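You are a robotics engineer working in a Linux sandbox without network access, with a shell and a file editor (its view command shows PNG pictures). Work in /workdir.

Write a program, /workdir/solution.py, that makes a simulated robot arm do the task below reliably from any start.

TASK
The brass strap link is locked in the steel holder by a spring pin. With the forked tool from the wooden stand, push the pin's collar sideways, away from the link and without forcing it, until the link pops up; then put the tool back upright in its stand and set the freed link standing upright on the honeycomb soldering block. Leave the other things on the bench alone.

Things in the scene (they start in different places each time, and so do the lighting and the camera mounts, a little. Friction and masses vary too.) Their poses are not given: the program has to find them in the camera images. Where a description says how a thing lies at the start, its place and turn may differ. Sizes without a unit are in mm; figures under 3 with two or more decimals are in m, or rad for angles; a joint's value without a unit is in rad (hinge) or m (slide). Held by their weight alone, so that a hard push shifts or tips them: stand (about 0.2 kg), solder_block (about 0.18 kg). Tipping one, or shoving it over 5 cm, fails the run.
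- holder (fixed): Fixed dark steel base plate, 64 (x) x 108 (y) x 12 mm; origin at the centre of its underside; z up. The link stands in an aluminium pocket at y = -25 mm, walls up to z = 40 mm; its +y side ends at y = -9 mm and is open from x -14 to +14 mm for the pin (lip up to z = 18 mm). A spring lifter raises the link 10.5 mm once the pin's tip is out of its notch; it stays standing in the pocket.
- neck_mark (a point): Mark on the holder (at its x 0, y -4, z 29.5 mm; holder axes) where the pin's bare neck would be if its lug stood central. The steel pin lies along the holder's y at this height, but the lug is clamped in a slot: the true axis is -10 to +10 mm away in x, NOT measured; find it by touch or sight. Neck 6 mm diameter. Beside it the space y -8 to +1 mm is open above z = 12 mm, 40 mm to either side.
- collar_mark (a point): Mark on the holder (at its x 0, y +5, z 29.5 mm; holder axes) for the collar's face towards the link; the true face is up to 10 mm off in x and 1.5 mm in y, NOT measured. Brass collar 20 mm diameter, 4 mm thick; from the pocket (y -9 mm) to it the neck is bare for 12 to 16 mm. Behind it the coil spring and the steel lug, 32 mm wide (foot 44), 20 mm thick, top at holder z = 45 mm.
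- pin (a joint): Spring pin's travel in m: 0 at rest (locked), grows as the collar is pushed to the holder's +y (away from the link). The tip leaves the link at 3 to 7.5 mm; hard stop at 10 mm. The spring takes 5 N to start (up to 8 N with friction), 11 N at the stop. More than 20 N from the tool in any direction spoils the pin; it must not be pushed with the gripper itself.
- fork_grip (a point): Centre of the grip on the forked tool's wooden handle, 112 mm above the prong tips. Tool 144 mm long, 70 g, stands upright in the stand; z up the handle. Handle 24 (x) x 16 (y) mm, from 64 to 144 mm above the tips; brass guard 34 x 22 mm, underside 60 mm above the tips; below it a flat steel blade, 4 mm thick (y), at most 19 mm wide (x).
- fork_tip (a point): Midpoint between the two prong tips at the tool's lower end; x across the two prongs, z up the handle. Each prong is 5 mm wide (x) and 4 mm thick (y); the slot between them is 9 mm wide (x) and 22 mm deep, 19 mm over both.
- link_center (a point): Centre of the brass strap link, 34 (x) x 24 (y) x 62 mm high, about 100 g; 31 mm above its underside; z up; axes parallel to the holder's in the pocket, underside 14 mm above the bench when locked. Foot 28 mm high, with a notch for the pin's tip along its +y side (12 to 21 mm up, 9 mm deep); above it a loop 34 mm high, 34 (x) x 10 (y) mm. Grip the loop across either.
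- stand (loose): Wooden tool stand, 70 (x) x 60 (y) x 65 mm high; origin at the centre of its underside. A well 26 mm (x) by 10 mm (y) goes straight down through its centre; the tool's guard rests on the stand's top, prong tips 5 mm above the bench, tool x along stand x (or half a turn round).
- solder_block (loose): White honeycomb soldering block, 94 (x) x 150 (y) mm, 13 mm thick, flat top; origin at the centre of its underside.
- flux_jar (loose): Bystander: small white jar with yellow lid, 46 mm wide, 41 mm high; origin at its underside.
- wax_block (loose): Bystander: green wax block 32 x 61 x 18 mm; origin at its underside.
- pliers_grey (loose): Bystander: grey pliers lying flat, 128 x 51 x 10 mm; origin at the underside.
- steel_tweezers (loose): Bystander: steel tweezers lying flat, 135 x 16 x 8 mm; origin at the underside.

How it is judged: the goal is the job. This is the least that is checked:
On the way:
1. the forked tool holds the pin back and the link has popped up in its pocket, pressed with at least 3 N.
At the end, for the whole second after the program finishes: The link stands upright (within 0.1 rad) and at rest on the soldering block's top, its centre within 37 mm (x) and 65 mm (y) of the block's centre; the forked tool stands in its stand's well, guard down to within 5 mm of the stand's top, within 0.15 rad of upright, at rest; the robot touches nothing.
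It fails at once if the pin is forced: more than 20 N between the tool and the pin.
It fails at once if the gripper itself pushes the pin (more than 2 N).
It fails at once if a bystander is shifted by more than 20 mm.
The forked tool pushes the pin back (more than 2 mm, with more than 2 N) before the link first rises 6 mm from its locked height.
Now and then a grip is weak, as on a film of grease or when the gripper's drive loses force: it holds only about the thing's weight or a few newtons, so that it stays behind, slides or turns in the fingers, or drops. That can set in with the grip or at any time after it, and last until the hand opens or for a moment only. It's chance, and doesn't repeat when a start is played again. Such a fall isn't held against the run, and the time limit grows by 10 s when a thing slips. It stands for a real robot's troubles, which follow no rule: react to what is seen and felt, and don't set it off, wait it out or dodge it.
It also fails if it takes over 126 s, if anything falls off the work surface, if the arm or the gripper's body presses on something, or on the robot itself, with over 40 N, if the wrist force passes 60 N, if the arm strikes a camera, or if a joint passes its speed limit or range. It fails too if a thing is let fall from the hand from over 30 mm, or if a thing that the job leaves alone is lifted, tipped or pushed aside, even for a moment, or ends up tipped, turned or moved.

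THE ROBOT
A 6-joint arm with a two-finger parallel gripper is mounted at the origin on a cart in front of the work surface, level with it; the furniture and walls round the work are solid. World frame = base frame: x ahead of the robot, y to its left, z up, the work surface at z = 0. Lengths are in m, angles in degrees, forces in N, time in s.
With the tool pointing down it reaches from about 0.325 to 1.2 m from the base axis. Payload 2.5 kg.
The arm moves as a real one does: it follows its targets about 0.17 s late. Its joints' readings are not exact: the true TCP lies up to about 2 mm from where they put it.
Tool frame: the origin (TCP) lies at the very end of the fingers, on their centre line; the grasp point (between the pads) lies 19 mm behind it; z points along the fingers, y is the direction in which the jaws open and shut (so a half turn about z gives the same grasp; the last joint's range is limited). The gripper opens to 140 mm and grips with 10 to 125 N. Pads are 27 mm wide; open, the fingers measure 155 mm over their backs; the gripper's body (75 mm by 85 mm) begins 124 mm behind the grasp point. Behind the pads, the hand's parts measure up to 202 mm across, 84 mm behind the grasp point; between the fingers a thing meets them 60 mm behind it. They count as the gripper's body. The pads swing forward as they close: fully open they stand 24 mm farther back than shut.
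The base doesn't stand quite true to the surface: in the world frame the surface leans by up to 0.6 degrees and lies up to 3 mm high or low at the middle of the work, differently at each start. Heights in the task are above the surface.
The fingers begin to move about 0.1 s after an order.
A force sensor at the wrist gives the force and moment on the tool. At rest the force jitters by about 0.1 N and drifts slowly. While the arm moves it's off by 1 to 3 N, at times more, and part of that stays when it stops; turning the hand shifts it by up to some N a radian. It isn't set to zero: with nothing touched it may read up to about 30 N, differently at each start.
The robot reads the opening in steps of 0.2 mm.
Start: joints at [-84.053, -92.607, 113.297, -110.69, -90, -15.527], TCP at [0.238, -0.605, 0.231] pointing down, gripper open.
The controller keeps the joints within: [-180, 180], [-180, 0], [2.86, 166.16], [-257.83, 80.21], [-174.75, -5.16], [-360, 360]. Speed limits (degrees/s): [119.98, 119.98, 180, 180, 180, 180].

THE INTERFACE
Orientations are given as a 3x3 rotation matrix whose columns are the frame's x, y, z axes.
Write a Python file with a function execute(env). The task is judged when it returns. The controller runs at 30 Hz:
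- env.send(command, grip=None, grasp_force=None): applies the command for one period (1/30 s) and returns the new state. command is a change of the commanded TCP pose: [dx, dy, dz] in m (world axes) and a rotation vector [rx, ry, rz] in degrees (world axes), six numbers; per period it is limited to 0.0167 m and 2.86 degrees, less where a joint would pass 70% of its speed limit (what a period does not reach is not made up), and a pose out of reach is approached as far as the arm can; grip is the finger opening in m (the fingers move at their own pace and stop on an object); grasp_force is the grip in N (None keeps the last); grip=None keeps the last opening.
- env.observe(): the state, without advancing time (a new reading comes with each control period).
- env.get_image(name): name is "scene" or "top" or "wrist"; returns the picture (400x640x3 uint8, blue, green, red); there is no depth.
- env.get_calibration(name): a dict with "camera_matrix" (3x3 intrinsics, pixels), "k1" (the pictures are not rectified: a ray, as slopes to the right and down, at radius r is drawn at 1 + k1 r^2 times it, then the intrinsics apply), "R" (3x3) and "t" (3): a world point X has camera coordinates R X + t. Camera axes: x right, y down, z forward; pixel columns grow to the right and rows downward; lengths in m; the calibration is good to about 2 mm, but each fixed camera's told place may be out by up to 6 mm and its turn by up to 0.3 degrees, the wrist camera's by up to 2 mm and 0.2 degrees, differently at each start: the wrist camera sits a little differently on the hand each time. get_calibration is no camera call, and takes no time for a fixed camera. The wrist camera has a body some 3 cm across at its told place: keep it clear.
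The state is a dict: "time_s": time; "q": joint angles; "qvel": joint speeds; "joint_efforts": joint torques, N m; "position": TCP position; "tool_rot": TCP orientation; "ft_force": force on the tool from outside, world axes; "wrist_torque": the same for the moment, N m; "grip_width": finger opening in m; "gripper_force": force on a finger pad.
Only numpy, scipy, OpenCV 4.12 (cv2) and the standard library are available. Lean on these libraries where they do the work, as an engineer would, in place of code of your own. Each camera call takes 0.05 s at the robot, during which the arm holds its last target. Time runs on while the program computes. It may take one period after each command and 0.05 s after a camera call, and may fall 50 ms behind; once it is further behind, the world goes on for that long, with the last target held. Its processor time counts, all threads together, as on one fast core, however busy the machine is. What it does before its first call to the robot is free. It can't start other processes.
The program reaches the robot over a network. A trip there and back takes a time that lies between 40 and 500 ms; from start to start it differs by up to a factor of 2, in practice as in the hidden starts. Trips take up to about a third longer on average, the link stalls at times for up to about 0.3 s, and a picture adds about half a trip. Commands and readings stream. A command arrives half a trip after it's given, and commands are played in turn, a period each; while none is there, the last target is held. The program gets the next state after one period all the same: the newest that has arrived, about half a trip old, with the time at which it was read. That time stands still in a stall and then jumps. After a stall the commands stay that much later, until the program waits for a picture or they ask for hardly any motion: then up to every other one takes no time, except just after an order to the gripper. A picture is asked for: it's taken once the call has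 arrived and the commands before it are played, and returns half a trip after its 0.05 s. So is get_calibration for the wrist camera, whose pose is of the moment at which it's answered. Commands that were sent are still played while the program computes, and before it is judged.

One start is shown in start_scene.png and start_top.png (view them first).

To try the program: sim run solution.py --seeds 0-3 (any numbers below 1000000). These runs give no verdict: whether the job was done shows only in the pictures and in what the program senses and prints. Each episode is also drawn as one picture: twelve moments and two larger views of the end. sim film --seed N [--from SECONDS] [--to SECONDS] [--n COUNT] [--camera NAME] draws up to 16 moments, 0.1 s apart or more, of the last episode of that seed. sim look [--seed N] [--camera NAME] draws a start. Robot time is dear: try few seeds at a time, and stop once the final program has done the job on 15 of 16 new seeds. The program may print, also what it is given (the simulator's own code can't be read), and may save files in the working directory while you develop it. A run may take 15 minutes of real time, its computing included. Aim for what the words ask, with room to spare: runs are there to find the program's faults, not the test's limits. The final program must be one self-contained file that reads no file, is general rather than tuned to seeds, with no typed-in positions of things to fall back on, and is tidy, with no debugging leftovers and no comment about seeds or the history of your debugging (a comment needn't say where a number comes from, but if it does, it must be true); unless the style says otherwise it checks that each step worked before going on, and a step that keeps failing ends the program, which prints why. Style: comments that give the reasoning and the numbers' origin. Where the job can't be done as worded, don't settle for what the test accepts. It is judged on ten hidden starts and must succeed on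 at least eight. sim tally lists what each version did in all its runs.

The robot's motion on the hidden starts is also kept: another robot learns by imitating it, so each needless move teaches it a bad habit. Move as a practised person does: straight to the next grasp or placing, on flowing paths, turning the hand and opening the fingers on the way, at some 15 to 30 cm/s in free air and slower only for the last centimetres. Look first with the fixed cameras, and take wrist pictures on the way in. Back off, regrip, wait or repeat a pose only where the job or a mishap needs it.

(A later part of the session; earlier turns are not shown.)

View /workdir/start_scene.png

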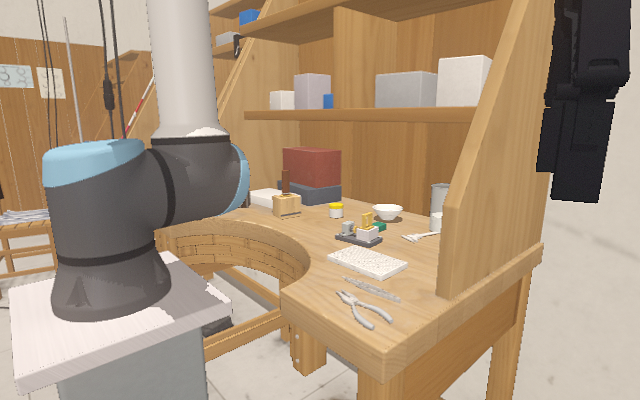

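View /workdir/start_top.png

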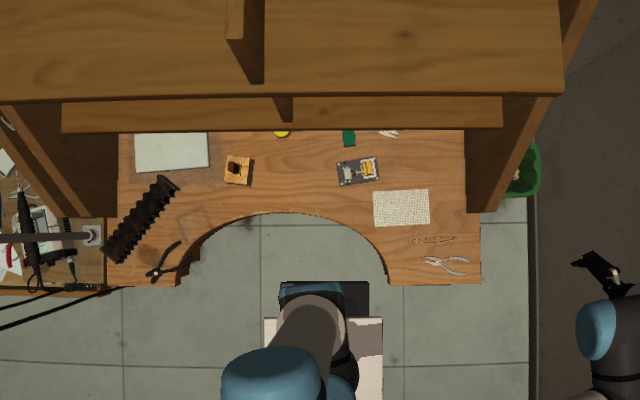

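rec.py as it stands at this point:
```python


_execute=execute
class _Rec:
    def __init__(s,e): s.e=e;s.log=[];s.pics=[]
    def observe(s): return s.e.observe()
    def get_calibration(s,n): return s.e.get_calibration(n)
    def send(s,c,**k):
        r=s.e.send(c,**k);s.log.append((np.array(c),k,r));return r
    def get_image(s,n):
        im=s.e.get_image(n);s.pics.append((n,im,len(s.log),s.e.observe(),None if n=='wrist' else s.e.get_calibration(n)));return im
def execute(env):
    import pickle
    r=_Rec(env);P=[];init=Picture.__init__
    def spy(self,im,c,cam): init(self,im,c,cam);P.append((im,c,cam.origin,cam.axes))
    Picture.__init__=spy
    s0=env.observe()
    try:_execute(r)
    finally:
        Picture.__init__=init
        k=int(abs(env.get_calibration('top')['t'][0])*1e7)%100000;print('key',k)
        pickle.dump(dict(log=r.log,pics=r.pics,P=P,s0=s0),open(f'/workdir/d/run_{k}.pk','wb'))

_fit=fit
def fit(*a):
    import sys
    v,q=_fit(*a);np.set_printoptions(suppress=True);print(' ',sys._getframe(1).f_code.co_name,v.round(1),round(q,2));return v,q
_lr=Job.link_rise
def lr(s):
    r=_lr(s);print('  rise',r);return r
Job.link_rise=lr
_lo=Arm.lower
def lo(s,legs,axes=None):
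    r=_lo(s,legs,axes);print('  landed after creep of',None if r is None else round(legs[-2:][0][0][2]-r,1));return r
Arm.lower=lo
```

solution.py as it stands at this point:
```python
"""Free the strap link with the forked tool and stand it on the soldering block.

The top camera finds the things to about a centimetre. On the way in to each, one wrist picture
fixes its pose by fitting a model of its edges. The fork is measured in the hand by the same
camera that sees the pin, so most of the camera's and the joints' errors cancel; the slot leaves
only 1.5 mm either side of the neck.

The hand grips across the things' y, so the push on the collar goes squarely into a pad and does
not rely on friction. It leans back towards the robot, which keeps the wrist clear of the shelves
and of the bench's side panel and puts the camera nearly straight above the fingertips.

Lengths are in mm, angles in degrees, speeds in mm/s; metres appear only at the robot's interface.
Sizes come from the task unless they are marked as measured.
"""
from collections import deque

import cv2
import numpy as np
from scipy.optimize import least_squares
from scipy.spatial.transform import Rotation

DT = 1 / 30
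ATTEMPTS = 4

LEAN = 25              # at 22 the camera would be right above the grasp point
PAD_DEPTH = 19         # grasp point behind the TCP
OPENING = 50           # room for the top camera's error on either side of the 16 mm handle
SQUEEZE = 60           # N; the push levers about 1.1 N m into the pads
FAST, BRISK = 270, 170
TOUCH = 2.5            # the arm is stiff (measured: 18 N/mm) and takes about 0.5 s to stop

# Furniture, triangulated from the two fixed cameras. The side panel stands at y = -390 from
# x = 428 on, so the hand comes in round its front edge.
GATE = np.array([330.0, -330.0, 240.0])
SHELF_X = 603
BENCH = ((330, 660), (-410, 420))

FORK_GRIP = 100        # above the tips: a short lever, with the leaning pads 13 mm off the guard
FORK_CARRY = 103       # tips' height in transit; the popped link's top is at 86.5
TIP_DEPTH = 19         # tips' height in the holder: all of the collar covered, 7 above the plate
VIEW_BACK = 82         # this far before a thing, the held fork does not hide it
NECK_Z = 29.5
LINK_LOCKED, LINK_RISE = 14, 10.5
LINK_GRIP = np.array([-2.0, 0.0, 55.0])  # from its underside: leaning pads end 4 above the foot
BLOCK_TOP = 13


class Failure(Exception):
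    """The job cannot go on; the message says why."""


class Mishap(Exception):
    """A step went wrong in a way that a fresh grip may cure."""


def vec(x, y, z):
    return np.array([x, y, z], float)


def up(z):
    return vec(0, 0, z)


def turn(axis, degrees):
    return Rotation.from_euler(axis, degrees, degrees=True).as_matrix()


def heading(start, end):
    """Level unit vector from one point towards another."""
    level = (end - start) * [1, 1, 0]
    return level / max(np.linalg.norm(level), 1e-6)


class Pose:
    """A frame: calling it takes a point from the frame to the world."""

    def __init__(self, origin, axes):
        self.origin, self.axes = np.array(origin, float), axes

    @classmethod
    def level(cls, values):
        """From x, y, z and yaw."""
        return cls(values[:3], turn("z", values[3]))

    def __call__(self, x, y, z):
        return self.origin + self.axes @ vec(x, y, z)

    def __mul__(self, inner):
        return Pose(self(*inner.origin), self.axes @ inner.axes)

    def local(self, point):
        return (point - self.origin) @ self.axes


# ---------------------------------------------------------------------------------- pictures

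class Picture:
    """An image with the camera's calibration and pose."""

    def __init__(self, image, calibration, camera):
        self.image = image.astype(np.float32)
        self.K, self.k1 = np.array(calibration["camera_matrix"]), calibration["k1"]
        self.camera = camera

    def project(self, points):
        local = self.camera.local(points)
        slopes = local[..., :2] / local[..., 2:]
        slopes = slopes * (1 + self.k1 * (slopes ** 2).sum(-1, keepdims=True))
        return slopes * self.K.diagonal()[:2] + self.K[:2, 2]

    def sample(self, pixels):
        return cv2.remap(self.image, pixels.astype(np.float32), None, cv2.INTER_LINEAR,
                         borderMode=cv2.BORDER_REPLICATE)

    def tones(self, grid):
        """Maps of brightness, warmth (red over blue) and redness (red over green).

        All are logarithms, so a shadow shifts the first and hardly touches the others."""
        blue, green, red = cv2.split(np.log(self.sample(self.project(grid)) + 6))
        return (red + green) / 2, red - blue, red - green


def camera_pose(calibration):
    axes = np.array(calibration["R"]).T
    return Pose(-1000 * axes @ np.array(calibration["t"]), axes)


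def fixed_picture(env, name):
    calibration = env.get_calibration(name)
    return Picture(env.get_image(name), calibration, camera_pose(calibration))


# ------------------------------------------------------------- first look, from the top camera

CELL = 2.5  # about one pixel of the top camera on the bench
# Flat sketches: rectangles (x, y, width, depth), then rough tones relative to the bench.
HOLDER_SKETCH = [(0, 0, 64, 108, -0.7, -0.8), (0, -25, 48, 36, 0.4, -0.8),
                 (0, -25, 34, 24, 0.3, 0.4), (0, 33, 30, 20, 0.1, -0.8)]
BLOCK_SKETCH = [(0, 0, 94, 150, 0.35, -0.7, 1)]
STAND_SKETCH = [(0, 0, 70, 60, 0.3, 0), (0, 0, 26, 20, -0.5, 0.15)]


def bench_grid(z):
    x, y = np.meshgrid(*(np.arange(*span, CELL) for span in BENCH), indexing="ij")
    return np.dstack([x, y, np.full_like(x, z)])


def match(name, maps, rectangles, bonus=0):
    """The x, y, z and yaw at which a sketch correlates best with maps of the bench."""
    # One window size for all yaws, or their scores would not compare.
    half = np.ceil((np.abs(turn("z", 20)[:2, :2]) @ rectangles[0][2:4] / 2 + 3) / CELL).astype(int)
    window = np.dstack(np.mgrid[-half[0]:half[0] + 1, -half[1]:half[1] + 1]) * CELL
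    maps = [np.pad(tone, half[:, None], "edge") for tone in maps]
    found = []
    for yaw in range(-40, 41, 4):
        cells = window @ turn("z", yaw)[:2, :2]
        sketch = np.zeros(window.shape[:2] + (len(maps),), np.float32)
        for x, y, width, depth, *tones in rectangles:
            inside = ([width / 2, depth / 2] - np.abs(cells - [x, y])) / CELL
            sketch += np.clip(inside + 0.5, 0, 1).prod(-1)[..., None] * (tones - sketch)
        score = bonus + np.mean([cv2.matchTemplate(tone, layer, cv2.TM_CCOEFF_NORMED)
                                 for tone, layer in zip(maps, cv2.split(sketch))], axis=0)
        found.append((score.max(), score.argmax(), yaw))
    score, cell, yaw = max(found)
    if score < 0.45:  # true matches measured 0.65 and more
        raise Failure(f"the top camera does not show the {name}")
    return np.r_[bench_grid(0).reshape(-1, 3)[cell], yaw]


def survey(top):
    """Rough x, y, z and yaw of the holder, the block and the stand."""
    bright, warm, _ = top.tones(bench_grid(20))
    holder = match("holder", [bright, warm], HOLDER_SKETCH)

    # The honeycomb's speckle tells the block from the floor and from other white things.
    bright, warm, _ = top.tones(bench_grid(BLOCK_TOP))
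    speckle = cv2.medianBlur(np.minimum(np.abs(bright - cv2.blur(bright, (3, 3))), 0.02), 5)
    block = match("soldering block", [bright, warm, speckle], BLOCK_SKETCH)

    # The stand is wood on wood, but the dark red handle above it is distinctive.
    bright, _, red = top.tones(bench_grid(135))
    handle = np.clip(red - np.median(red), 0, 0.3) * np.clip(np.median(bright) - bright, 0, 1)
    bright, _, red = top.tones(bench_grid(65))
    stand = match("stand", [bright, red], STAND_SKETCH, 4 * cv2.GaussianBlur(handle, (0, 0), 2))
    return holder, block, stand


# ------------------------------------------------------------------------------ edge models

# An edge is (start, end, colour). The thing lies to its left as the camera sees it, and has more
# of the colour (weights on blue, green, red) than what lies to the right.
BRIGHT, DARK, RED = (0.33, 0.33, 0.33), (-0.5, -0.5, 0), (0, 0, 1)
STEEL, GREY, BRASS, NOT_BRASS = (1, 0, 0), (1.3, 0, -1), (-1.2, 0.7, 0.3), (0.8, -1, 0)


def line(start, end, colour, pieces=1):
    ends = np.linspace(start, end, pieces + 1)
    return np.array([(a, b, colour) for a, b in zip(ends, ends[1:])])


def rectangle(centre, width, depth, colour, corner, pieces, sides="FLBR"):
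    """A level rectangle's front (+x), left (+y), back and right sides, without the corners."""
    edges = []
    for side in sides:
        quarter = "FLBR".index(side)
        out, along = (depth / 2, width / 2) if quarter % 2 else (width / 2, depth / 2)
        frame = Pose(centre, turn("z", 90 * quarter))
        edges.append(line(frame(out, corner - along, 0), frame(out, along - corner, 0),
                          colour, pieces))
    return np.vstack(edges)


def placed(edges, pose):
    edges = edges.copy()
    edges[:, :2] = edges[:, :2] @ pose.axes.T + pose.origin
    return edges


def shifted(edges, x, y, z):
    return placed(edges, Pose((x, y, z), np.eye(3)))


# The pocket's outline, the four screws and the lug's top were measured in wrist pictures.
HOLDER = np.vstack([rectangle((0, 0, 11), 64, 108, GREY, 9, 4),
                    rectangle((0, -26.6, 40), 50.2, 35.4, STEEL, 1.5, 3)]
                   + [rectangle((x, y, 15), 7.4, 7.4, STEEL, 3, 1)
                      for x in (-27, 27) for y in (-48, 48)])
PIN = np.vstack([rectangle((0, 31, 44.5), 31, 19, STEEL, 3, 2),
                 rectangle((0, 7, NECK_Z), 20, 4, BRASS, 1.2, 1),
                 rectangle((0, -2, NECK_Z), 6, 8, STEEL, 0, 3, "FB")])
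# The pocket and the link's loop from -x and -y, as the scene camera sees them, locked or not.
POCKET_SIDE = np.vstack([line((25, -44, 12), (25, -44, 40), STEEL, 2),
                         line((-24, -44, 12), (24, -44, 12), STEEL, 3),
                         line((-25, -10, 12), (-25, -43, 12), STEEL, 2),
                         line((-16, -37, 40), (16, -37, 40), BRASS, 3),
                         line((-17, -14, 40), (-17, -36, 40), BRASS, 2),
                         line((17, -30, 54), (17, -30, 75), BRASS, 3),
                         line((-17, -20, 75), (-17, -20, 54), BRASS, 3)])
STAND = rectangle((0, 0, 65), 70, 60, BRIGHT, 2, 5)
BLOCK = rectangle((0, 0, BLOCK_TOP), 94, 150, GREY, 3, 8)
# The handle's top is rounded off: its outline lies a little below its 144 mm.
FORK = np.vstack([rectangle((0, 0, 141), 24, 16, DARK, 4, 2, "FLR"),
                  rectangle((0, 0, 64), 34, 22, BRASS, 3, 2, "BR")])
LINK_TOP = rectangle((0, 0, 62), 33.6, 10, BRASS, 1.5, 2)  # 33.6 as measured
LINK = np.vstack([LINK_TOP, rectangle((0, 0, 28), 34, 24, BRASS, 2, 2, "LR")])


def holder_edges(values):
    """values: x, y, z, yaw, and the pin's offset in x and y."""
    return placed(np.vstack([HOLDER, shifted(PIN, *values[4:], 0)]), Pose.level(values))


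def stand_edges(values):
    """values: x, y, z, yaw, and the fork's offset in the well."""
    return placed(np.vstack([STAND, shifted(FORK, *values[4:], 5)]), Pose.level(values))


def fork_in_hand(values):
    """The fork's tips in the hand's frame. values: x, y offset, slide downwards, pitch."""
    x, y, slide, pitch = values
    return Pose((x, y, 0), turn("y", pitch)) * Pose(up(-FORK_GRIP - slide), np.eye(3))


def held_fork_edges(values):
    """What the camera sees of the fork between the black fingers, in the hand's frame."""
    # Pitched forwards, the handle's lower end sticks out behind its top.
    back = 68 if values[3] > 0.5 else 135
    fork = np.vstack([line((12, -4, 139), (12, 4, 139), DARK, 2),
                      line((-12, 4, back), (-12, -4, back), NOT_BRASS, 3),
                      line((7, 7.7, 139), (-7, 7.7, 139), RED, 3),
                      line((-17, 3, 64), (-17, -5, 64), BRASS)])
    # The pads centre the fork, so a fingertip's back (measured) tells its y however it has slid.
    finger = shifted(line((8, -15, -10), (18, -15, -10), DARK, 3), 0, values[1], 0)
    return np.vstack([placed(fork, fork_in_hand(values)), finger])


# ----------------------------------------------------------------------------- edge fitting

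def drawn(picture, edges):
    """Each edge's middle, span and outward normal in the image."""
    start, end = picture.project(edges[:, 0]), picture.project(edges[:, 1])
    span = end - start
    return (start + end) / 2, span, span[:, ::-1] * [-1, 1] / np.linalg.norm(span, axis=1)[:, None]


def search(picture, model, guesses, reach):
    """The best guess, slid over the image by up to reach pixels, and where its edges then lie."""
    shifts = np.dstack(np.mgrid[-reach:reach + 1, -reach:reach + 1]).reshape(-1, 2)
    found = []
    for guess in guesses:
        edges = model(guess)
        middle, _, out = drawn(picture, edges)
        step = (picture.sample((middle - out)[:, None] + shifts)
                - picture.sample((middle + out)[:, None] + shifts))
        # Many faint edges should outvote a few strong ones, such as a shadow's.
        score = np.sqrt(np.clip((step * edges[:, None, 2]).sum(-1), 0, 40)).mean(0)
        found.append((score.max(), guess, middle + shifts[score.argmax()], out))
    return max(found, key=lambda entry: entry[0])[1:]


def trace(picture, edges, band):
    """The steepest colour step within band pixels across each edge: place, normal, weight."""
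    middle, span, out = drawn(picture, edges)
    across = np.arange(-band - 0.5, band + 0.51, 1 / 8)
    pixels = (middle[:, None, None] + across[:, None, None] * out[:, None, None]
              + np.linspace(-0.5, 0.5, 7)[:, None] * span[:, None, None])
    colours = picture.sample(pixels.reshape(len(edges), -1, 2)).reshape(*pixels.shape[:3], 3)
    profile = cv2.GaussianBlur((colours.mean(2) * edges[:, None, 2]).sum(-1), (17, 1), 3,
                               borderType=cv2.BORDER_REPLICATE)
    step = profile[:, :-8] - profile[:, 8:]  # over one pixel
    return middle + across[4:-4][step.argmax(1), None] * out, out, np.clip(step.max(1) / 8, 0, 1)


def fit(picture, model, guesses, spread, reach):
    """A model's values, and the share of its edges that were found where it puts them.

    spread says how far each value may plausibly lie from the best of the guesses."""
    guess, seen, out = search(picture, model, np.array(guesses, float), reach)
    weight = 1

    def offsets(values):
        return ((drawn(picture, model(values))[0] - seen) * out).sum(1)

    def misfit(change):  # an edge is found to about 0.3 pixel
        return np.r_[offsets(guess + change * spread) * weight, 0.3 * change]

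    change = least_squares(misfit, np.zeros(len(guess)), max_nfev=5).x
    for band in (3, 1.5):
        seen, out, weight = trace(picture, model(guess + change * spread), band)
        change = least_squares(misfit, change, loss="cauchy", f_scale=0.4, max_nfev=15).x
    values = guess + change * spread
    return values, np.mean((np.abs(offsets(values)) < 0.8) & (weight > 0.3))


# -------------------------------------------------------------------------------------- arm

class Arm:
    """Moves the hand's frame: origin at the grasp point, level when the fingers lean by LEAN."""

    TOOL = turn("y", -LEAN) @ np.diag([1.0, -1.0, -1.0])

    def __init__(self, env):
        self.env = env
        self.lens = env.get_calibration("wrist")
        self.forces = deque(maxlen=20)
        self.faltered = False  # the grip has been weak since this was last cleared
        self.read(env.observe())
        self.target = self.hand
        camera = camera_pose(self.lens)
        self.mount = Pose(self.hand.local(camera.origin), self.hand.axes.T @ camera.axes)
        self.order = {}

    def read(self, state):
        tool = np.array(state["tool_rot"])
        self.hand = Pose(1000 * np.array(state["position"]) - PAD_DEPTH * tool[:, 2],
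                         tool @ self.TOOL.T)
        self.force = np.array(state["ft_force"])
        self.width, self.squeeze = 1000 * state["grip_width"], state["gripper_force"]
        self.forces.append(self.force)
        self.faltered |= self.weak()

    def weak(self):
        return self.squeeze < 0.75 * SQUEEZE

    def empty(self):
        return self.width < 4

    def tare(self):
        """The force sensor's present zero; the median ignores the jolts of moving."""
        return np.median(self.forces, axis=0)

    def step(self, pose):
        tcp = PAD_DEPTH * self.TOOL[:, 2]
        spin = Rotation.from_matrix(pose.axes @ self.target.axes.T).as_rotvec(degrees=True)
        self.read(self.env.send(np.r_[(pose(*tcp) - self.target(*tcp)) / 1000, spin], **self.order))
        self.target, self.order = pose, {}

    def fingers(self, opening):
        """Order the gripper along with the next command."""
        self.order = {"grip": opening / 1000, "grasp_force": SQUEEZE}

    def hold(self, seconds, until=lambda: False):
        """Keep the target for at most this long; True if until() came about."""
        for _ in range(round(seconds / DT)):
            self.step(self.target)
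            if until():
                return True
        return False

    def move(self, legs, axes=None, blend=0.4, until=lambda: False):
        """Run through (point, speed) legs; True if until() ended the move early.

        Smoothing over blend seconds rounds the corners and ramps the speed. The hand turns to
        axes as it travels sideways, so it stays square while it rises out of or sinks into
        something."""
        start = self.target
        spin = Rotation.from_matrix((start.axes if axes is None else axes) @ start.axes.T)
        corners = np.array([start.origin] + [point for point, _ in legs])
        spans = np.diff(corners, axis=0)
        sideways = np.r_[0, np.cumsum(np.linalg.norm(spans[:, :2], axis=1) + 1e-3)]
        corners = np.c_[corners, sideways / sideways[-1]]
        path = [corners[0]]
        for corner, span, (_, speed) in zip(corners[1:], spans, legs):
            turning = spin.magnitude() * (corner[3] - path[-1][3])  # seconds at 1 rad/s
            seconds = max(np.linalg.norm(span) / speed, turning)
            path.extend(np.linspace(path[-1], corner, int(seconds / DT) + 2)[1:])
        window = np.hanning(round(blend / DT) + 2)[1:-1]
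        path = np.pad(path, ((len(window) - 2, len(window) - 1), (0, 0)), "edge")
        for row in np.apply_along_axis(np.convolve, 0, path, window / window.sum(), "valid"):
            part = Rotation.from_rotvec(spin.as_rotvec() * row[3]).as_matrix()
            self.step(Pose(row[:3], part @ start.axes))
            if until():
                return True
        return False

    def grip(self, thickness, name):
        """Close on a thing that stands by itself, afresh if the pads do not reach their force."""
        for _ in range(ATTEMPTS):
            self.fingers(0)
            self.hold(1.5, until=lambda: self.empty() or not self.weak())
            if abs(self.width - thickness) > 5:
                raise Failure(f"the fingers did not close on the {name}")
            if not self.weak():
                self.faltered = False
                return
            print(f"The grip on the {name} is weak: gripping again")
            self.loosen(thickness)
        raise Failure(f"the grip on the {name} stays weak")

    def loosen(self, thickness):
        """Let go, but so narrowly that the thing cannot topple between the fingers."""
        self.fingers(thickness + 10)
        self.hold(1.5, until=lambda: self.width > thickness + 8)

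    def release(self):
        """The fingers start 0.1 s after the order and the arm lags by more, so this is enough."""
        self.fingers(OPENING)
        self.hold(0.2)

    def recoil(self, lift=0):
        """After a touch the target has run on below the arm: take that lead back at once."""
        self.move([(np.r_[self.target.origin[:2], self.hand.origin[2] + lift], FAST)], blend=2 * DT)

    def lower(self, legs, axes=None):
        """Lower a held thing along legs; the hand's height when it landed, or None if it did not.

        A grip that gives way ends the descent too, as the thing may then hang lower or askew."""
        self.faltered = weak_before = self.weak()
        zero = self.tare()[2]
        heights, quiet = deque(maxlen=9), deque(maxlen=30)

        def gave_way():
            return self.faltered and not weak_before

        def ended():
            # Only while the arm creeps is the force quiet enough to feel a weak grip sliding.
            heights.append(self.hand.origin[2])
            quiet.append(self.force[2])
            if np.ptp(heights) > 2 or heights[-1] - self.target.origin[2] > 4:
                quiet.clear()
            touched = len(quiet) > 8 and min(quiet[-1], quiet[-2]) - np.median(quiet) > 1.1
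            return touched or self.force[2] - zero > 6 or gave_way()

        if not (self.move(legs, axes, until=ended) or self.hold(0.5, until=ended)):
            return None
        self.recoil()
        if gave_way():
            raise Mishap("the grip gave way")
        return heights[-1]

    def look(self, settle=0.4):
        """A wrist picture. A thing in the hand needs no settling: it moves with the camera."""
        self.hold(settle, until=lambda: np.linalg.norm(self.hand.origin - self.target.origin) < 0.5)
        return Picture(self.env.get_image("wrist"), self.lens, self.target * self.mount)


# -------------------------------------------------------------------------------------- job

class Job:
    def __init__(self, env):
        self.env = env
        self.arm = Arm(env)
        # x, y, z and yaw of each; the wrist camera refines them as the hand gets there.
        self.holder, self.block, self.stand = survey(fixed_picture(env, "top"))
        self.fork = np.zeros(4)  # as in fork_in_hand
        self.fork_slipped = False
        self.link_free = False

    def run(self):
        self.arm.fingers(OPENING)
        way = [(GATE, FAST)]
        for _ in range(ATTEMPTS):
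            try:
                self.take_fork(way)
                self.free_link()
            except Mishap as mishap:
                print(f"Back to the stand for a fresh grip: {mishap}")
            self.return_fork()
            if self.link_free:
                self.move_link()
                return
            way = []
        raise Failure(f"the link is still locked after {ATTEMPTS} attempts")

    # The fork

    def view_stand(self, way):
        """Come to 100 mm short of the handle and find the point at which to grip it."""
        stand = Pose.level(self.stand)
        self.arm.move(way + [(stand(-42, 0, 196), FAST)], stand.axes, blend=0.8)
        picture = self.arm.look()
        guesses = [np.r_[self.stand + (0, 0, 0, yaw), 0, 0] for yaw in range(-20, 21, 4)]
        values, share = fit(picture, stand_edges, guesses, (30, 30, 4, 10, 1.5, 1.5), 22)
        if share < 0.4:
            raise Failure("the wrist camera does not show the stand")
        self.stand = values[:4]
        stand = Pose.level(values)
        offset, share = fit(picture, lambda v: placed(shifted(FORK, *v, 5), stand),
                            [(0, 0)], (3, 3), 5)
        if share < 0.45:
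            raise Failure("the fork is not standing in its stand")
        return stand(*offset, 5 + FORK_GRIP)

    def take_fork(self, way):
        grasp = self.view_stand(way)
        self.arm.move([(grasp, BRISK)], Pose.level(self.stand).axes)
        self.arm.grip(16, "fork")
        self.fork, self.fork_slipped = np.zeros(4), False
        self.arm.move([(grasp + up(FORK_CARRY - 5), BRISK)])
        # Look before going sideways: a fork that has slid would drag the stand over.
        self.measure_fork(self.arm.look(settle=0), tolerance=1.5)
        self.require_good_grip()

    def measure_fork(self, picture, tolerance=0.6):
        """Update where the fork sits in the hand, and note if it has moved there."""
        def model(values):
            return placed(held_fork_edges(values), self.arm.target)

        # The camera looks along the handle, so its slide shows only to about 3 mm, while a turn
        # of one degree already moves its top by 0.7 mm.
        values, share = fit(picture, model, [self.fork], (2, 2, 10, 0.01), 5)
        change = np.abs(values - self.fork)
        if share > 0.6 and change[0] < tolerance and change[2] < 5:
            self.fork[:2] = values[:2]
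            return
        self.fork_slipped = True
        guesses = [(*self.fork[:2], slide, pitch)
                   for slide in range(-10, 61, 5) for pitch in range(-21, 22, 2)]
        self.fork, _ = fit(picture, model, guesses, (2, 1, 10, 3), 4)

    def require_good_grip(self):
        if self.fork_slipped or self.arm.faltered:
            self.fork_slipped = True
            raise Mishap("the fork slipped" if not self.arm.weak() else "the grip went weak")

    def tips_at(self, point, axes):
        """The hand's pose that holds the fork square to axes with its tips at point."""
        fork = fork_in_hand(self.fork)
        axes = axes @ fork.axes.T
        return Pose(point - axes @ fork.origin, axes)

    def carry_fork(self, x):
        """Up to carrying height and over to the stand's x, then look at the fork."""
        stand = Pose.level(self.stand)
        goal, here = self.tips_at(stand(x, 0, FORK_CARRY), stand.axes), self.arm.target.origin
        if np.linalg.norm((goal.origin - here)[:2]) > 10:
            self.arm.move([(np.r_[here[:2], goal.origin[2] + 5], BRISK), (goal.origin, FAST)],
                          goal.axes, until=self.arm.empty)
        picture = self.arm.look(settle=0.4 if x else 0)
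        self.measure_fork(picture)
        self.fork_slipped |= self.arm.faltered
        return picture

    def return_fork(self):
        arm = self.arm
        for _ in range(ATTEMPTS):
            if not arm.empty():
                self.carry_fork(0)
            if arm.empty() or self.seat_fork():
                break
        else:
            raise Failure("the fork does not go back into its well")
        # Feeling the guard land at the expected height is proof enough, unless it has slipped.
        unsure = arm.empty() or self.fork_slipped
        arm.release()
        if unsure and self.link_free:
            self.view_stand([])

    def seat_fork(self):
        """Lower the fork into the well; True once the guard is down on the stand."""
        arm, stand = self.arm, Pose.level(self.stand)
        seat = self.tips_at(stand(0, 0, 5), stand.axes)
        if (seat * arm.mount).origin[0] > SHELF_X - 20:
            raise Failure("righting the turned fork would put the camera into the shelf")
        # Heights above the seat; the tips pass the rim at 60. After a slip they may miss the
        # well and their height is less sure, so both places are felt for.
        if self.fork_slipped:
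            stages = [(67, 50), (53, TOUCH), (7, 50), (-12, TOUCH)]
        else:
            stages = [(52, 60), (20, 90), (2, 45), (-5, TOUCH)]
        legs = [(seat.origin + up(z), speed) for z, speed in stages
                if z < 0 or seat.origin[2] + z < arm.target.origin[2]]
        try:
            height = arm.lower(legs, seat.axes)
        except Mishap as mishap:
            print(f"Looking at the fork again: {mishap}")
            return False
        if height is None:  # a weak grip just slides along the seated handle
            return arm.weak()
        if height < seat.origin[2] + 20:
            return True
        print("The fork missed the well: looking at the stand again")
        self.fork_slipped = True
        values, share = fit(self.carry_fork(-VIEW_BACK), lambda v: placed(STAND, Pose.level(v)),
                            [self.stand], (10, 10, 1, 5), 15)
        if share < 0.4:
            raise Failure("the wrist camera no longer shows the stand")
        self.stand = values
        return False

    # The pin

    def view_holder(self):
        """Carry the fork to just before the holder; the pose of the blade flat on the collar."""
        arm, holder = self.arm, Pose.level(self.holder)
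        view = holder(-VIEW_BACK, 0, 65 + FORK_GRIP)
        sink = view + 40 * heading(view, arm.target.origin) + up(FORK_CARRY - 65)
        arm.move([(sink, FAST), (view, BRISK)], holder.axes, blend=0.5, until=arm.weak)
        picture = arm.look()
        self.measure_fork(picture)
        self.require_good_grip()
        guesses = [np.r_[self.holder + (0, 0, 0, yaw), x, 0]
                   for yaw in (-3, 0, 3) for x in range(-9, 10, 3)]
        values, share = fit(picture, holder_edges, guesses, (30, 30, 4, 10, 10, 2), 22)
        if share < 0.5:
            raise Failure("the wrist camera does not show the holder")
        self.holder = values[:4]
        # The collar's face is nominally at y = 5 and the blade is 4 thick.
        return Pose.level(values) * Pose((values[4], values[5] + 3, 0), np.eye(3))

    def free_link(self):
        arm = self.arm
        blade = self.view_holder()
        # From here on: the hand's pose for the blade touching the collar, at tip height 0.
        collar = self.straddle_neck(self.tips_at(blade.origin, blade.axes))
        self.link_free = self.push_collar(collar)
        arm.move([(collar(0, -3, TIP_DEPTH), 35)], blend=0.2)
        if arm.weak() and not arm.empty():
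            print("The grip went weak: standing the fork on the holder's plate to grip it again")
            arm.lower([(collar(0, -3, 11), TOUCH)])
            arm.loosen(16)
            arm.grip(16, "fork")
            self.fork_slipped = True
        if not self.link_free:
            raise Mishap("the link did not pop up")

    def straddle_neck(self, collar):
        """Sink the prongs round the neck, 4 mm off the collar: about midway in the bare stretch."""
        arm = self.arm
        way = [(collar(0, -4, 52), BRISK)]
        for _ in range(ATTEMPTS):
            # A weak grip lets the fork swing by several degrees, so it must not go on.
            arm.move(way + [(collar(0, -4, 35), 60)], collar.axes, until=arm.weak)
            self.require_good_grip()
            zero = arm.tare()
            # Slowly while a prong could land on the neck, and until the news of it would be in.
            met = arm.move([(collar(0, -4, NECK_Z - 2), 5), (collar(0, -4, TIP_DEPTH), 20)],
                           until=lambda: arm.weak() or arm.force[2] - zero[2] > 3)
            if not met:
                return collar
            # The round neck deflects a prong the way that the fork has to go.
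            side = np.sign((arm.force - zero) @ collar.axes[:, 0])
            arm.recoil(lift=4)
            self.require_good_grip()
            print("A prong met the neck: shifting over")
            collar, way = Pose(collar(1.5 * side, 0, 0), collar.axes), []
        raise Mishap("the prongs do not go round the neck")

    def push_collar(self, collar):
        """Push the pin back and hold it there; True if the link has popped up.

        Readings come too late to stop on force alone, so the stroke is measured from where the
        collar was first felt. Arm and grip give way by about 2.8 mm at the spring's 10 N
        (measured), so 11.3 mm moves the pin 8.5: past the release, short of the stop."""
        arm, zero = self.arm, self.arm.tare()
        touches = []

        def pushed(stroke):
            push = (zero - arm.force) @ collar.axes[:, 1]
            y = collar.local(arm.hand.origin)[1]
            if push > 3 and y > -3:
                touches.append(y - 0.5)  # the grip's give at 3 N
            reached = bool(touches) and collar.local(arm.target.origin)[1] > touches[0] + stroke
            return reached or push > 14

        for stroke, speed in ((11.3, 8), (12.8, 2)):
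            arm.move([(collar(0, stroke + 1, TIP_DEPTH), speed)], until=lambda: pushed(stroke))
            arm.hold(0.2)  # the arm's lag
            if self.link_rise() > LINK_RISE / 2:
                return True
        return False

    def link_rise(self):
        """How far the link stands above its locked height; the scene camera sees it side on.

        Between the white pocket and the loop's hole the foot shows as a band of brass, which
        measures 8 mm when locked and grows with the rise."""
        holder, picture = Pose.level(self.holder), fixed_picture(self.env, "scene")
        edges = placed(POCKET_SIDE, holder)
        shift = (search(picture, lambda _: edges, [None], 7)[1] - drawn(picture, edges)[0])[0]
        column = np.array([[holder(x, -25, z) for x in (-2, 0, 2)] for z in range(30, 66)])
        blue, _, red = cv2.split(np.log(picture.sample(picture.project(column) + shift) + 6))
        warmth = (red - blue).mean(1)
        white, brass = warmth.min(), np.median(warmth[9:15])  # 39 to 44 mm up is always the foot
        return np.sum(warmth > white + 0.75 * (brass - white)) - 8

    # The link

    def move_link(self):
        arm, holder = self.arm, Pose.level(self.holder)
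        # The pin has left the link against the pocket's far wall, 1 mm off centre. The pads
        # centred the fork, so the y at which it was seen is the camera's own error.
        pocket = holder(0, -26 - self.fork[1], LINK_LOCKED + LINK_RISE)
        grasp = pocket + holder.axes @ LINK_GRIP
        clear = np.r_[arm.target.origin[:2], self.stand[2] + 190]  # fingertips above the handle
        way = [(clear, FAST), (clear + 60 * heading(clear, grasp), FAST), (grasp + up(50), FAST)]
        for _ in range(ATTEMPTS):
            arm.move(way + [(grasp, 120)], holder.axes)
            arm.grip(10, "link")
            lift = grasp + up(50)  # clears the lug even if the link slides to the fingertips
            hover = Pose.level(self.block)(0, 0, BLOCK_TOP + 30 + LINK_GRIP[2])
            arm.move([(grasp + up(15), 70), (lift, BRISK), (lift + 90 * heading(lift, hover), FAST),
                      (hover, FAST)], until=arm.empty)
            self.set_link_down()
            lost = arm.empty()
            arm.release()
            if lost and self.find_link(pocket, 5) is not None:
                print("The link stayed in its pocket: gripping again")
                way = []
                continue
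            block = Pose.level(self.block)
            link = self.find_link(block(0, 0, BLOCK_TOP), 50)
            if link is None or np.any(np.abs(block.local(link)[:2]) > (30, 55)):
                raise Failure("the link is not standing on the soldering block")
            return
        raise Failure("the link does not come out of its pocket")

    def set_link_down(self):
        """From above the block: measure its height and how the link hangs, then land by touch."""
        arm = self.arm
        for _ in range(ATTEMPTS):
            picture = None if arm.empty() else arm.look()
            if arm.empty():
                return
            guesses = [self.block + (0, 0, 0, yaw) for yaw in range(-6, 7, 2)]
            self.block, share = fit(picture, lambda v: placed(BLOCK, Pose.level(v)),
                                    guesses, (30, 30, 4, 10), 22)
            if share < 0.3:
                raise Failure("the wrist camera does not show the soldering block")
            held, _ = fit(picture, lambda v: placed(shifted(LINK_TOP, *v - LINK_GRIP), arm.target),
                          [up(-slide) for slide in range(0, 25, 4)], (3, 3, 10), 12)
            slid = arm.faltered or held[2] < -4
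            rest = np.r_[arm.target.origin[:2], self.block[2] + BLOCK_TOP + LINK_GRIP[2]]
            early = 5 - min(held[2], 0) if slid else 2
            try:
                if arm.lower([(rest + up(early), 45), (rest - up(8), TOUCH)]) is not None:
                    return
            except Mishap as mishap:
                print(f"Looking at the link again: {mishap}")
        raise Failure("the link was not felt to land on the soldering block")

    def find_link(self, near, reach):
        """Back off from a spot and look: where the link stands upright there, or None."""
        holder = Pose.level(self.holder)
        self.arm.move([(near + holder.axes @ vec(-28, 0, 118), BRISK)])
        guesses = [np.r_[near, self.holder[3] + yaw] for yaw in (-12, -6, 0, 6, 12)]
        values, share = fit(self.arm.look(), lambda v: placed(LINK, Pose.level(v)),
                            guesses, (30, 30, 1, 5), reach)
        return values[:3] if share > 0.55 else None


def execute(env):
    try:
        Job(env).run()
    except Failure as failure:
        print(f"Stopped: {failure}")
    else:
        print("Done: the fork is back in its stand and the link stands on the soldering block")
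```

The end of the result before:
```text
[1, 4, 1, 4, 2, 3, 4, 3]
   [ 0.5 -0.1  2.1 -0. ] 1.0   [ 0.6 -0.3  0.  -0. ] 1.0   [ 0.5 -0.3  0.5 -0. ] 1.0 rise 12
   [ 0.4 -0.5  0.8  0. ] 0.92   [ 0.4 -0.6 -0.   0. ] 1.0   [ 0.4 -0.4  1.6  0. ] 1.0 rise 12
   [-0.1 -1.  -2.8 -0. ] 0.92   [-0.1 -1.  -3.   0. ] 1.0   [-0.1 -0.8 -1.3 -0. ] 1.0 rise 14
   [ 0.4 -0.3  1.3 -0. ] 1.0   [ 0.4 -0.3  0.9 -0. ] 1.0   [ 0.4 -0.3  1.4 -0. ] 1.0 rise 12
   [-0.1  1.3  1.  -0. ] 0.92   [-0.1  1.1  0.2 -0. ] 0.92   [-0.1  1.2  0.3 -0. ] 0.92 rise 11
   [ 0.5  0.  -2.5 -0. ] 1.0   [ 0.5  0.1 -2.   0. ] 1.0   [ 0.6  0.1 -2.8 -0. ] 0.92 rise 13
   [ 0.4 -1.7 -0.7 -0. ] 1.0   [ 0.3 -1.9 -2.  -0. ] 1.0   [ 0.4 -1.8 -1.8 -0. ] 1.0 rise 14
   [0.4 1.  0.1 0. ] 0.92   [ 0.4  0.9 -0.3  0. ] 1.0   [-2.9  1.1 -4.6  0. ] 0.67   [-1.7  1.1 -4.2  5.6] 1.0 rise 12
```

```bash
cd /workdir; sed -i 's/measures 8 mm when locked/measures 10 mm when locked/; s/(brass - white)) - 8/(brass - white)) - 10/' solution.py
python3 - <<'E'
r=open('rec.py').read()
r=r.replace("        Picture.__init__=init\n","""        Picture.__init__=init
        o=[];last=0;on=False
        for c,kw,s in r.log:
            if kw:o.append('[%.1f %d]'%(s['time_s'],kw['grip']*1e3))
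            if abs(s['gripper_force']-last)>8:last=s['gripper_force'];o.append('%.1f:%.0f'%(s['time_s'],last))
        print(*o)
""")
open('rec.py','w').write(r)
E
cat solution.py rec.py > dev.py; sim run dev.py --seeds 28-35 | grep -v drawn
```

```text
seed 28: ran (34.9 s, 0.49 s of it while the program computed)
  peaks (forces smoothed over 0.04 s; joint_speed as a share of its limit): {'wrist_N': 13.64, 'joint_speed': 0.32}
  printed:
      view_stand [ 446.7 -318.    -0.3  -14.4   -0.7    0. ] 0.9
      view_stand [-0.7  0. ] 0.9
      measure_fork [-0.7  0.4 -0.3 -0. ] 0.92
      measure_fork [-0.7  0.3 -1.5 -0. ] 0.92
      view_holder [539.3 -83.5   0.6 -13.2  -8.8  -0.5] 0.92
      rise 9
      measure_fork [-0.7  0.3 -1.3 -0. ] 0.92
      landed after creep of 1.6
      set_link_down [521.  116.4   1.6  -8.2] 0.75
      set_link_down [-1.3 -0.3 -1.4] 0.75
      landed after creep of 3.2
      find_link [521.3 122.6  12.8 -13.5] 0.83
    Done: the fork is back in its stand and the link stands on the soldering block
    [1.0 50] [5.2 0] 5.9:58 [23.0 50] 23.5:0 [25.2 0] 25.9:60 [31.4 50] 31.9:0
    key 68411
seed 29: ran (40.19 s, 0.53 s of it while the program computed)
  peaks (forces smoothed over 0.04 s; joint_speed as a share of its limit): {'wrist_N': 11.06, 'joint_speed': 0.45}
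  printed:
      view_stand [494.3 269.5  -5.3  -1.5   0.2   0.3] 1.0
      view_stand [0.2 0.3] 1.0
      measure_fork [ 0.  -0.5 -1.3  0. ] 1.0
      measure_fork [-0.  -0.5 -1.6  0. ] 1.0
      view_holder [547.2 -81.3  -1.2  -6.2  -7.4  -1.1] 0.97
      rise 11
      measure_fork [ 0.  -0.4 -1.   0. ] 1.0
      landed after creep of 1.6
      find_link [ 543.9 -106.9   22.6   -6. ] 0.75
    The link stayed in its pocket: gripping again
      set_link_down [ 407.1 -223.5    2.2    8.1] 0.72
      set_link_down [-2.1 -1.8  1.8] 0.75
      landed after creep of 1.8
      find_link [ 404.9 -220.5   13.4   -5.3] 0.75
    Done: the fork is back in its stand and the link stands on the soldering block
    [0.8 50] [6.9 0] 7.5:23 7.5:58 [24.5 50] 24.9:0 [27.2 0] 27.8:52 27.9:60 28.1:31 28.1:22 28.7:13 28.9:0 [28.9 50] [31.9 0] 32.4:60 34.2:30 34.2:19 34.3:62 [36.9 50] 37.3:0
    key 9934
seed 30: ran (32.43 s, 0.55 s of it while the program computed)
  peaks (forces smoothed over 0.04 s; joint_speed as a share of its limit): {'wrist_N': 11.27, 'joint_speed': 0.35}
  printed:
      view_stand [ 540.  -197.8   -2.9    2.    -0.2    0. ] 0.9
      view_stand [-0.2  0. ] 0.8
      measure_fork [-1.1 -0.3 -0.5 -0. ] 0.92
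      measure_fork [-1.  -0.4 -0.9 -0. ] 0.92
      view_holder [517.7 -64.8  -3.6  10.7  -2.2   0.2] 0.95
      rise 14
      measure_fork [-1.  -0.3 -0.4 -0. ] 0.92
      landed after creep of 1.6
      set_link_down [509.3 186.3  -3.6  -5.7] 0.81
      set_link_down [-1.4 -0.7 -3.2] 0.88
      landed after creep of 3.8
      find_link [505.5 180.2   8.7  11. ] 0.58
    Done: the fork is back in its stand and the link stands on the soldering block
    [0.7 50] [5.3 0] 5.8:58 [21.1 50] 21.4:0 [22.9 0] 23.5:60 [29.2 50] 29.5:0
    key 85861
seed 31: ran (33.36 s, 0.55 s of it while the program computed)
  peaks (forces smoothed over 0.04 s; joint_speed as a share of its limit): {'wrist_N': 10.79, 'joint_speed': 0.44}
  printed:
      view_stand [534.4 130.7  -1.2 -16.7  -0.4  -0.5] 0.97
      view_stand [-0.5 -0.4] 0.9
      measure_fork [ 0.  -2.1 -1.7 -0. ] 0.92
      measure_fork [ 0.1 -2.2 -3.5 -0. ] 0.92
      view_holder [561.5 -85.5  -0.4  -0.7   3.8  -1.3] 0.9
      rise 10
      measure_fork [ 0.1 -2.2 -2.9 -0. ] 0.92
      landed after creep of 1.3
      set_link_down [ 530.3 -271.1    0.3    5.9] 0.75
      set_link_down [-1.3 -2.2 -1.2] 0.75
      landed after creep of 3.3
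      find_link [ 538.  -267.6   12.8   -1.2] 1.0
    Done: the fork is back in its stand and the link stands on the soldering block
    [0.7 50] [6.3 0] 6.8:58 [22.4 50] 22.8:0 [24.7 0] 25.2:60 [30.1 50] 30.5:0
    key 12805
seed 32: ran (34.01 s, 0.53 s of it while the program computed)
  peaks (forces smoothed over 0.04 s; joint_speed as a share of its limit): {'wrist_N': 13.47, 'joint_speed': 0.43}
  printed:
      view_stand [503.5 227.9  -3.3   4.6   0.2  -0.2] 0.9
      view_stand [ 0.2 -0.2] 1.0
      measure_fork [-0.5 -0.1 -3.2 -0. ] 1.0
      measure_fork [-0.6 -0.2 -4.3 -0. ] 1.0
      view_holder [554.2 103.3  -0.3  -4.8   4.    1.2] 0.94
      rise 7
      measure_fork [-0.5 -0.1 -3.5 -0. ] 1.0
      landed after creep of 1.6
      set_link_down [ 464.8 -191.     1.2   -4.6] 0.78
      set_link_down [-0.6 -0.6 -1.1] 0.75
      landed after creep of 3.5
      find_link [ 465.8 -180.4   13.8   -3.8] 0.75
    Done: the fork is back in its stand and the link stands on the soldering block
    [0.7 50] [6.5 0] 7.0:24 7.1:58 [22.4 50] 22.9:0 [24.4 0] 25.0:16 25.0:60 [30.8 50] 31.3:39 31.3:0
    key 12319
seed 33: ran (34.4 s, 0.53 s of it while the program computed)
  peaks (forces smoothed over 0.04 s; joint_speed as a share of its limit): {'wrist_N': 14.1, 'joint_speed': 0.43}
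  printed:
      view_stand [486.5 270.8  -3.8  16.5   0.5  -0.3] 1.0
      view_stand [ 0.5 -0.3] 1.0
      measure_fork [ 0.1 -0.6 -2.5  0. ] 1.0
      measure_fork [-0.1 -0.6 -2.2  0. ] 1.0
      view_holder [532.1  45.2  -3.3  -6.8   2.1  -0.7] 0.9
      rise 12
      measure_fork [ 0.1 -0.3 -0.   0. ] 1.0
      landed after creep of 1.6
      set_link_down [ 440.7 -283.5    0.2   -1.1] 0.75
      set_link_down [-0.1 -0.8 -2.2] 0.75
      landed after creep of 3.7
      find_link [ 439.5 -283.1    9.3   -6.7] 0.83
    Done: the fork is back in its stand and the link stands on the soldering block
    [0.6 50] [6.6 0] 7.0:58 [22.6 50] 22.9:0 [24.9 0] 25.3:16 25.4:60 [31.2 50] 31.7:7
    key 39510
seed 34: ran (34.74 s, 0.53 s of it while the program computed)
  peaks (forces smoothed over 0.04 s; joint_speed as a share of its limit): {'wrist_N': 13.14, 'joint_speed': 0.46}
  printed:
      view_stand [549.4 190.   -4.   12.6  -0.1  -0.5] 0.97
      view_stand [-0.2 -0.4] 0.9
      measure_fork [0.3 0.4 0.5 0. ] 0.92
      measure_fork [ 0.2  0.3 -0.1 -0. ] 1.0
      view_holder [486.8 -49.6  -5.1   4.5   0.1   0.9] 0.87
      rise 10
      measure_fork [0.2 0.4 0.7 0. ] 0.92
      landed after creep of 1.6
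      set_link_down [ 480.8 -219.2   -4.6    7.4] 0.72
      set_link_down [-0.8 -0.3 -0.8] 0.75
      landed after creep of 2.7
      find_link [ 481.4 -225.3    7.9    5.1] 0.92
    Done: the fork is back in its stand and the link stands on the soldering block
    [0.8 50] [6.5 0] 7.0:58 [23.6 50] 23.9:0 [25.9 0] 26.5:16 26.5:60 [31.5 50] 31.9:39 31.9:0
    key 82070
seed 35: ran (36.52 s, 0.51 s of it while the program computed)
  peaks (forces smoothed over 0.04 s; joint_speed as a share of its limit): {'wrist_N': 13.82, 'joint_speed': 0.51}
  printed:
      view_stand [549.1 206.   -5.  -13.9   0.4  -0.4] 0.87
      view_stand [ 0.4 -0.4] 0.9
      measure_fork [ 0.2 -0.9 -4.3  0. ] 0.92
      measure_fork [ 0.2 -0.8 -2.9 -0. ] 1.0
      view_holder [517.   53.5  -2.6  13.2  -8.   -1.4] 0.92
      rise 12
      measure_fork [ 0.2 -0.7 -1.9  0. ] 1.0
      landed after creep of 1.5
      set_link_down [ 475.7 -173.7   -2.7   -6.6] 0.78
      set_link_down [-0.2 -0.8 -4. ] 0.62
      landed after creep of 9.6
      find_link [ 476.9 -170.8    8.7   14.1] 0.83
    Done: the fork is back in its stand and the link stands on the soldering block
    [0.8 50] [6.8 0] 7.3:58 [23.0 50] 23.4:0 [25.0 0] 25.6:60 [33.2 50] 33.6:0
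    key 94830
8 run
```

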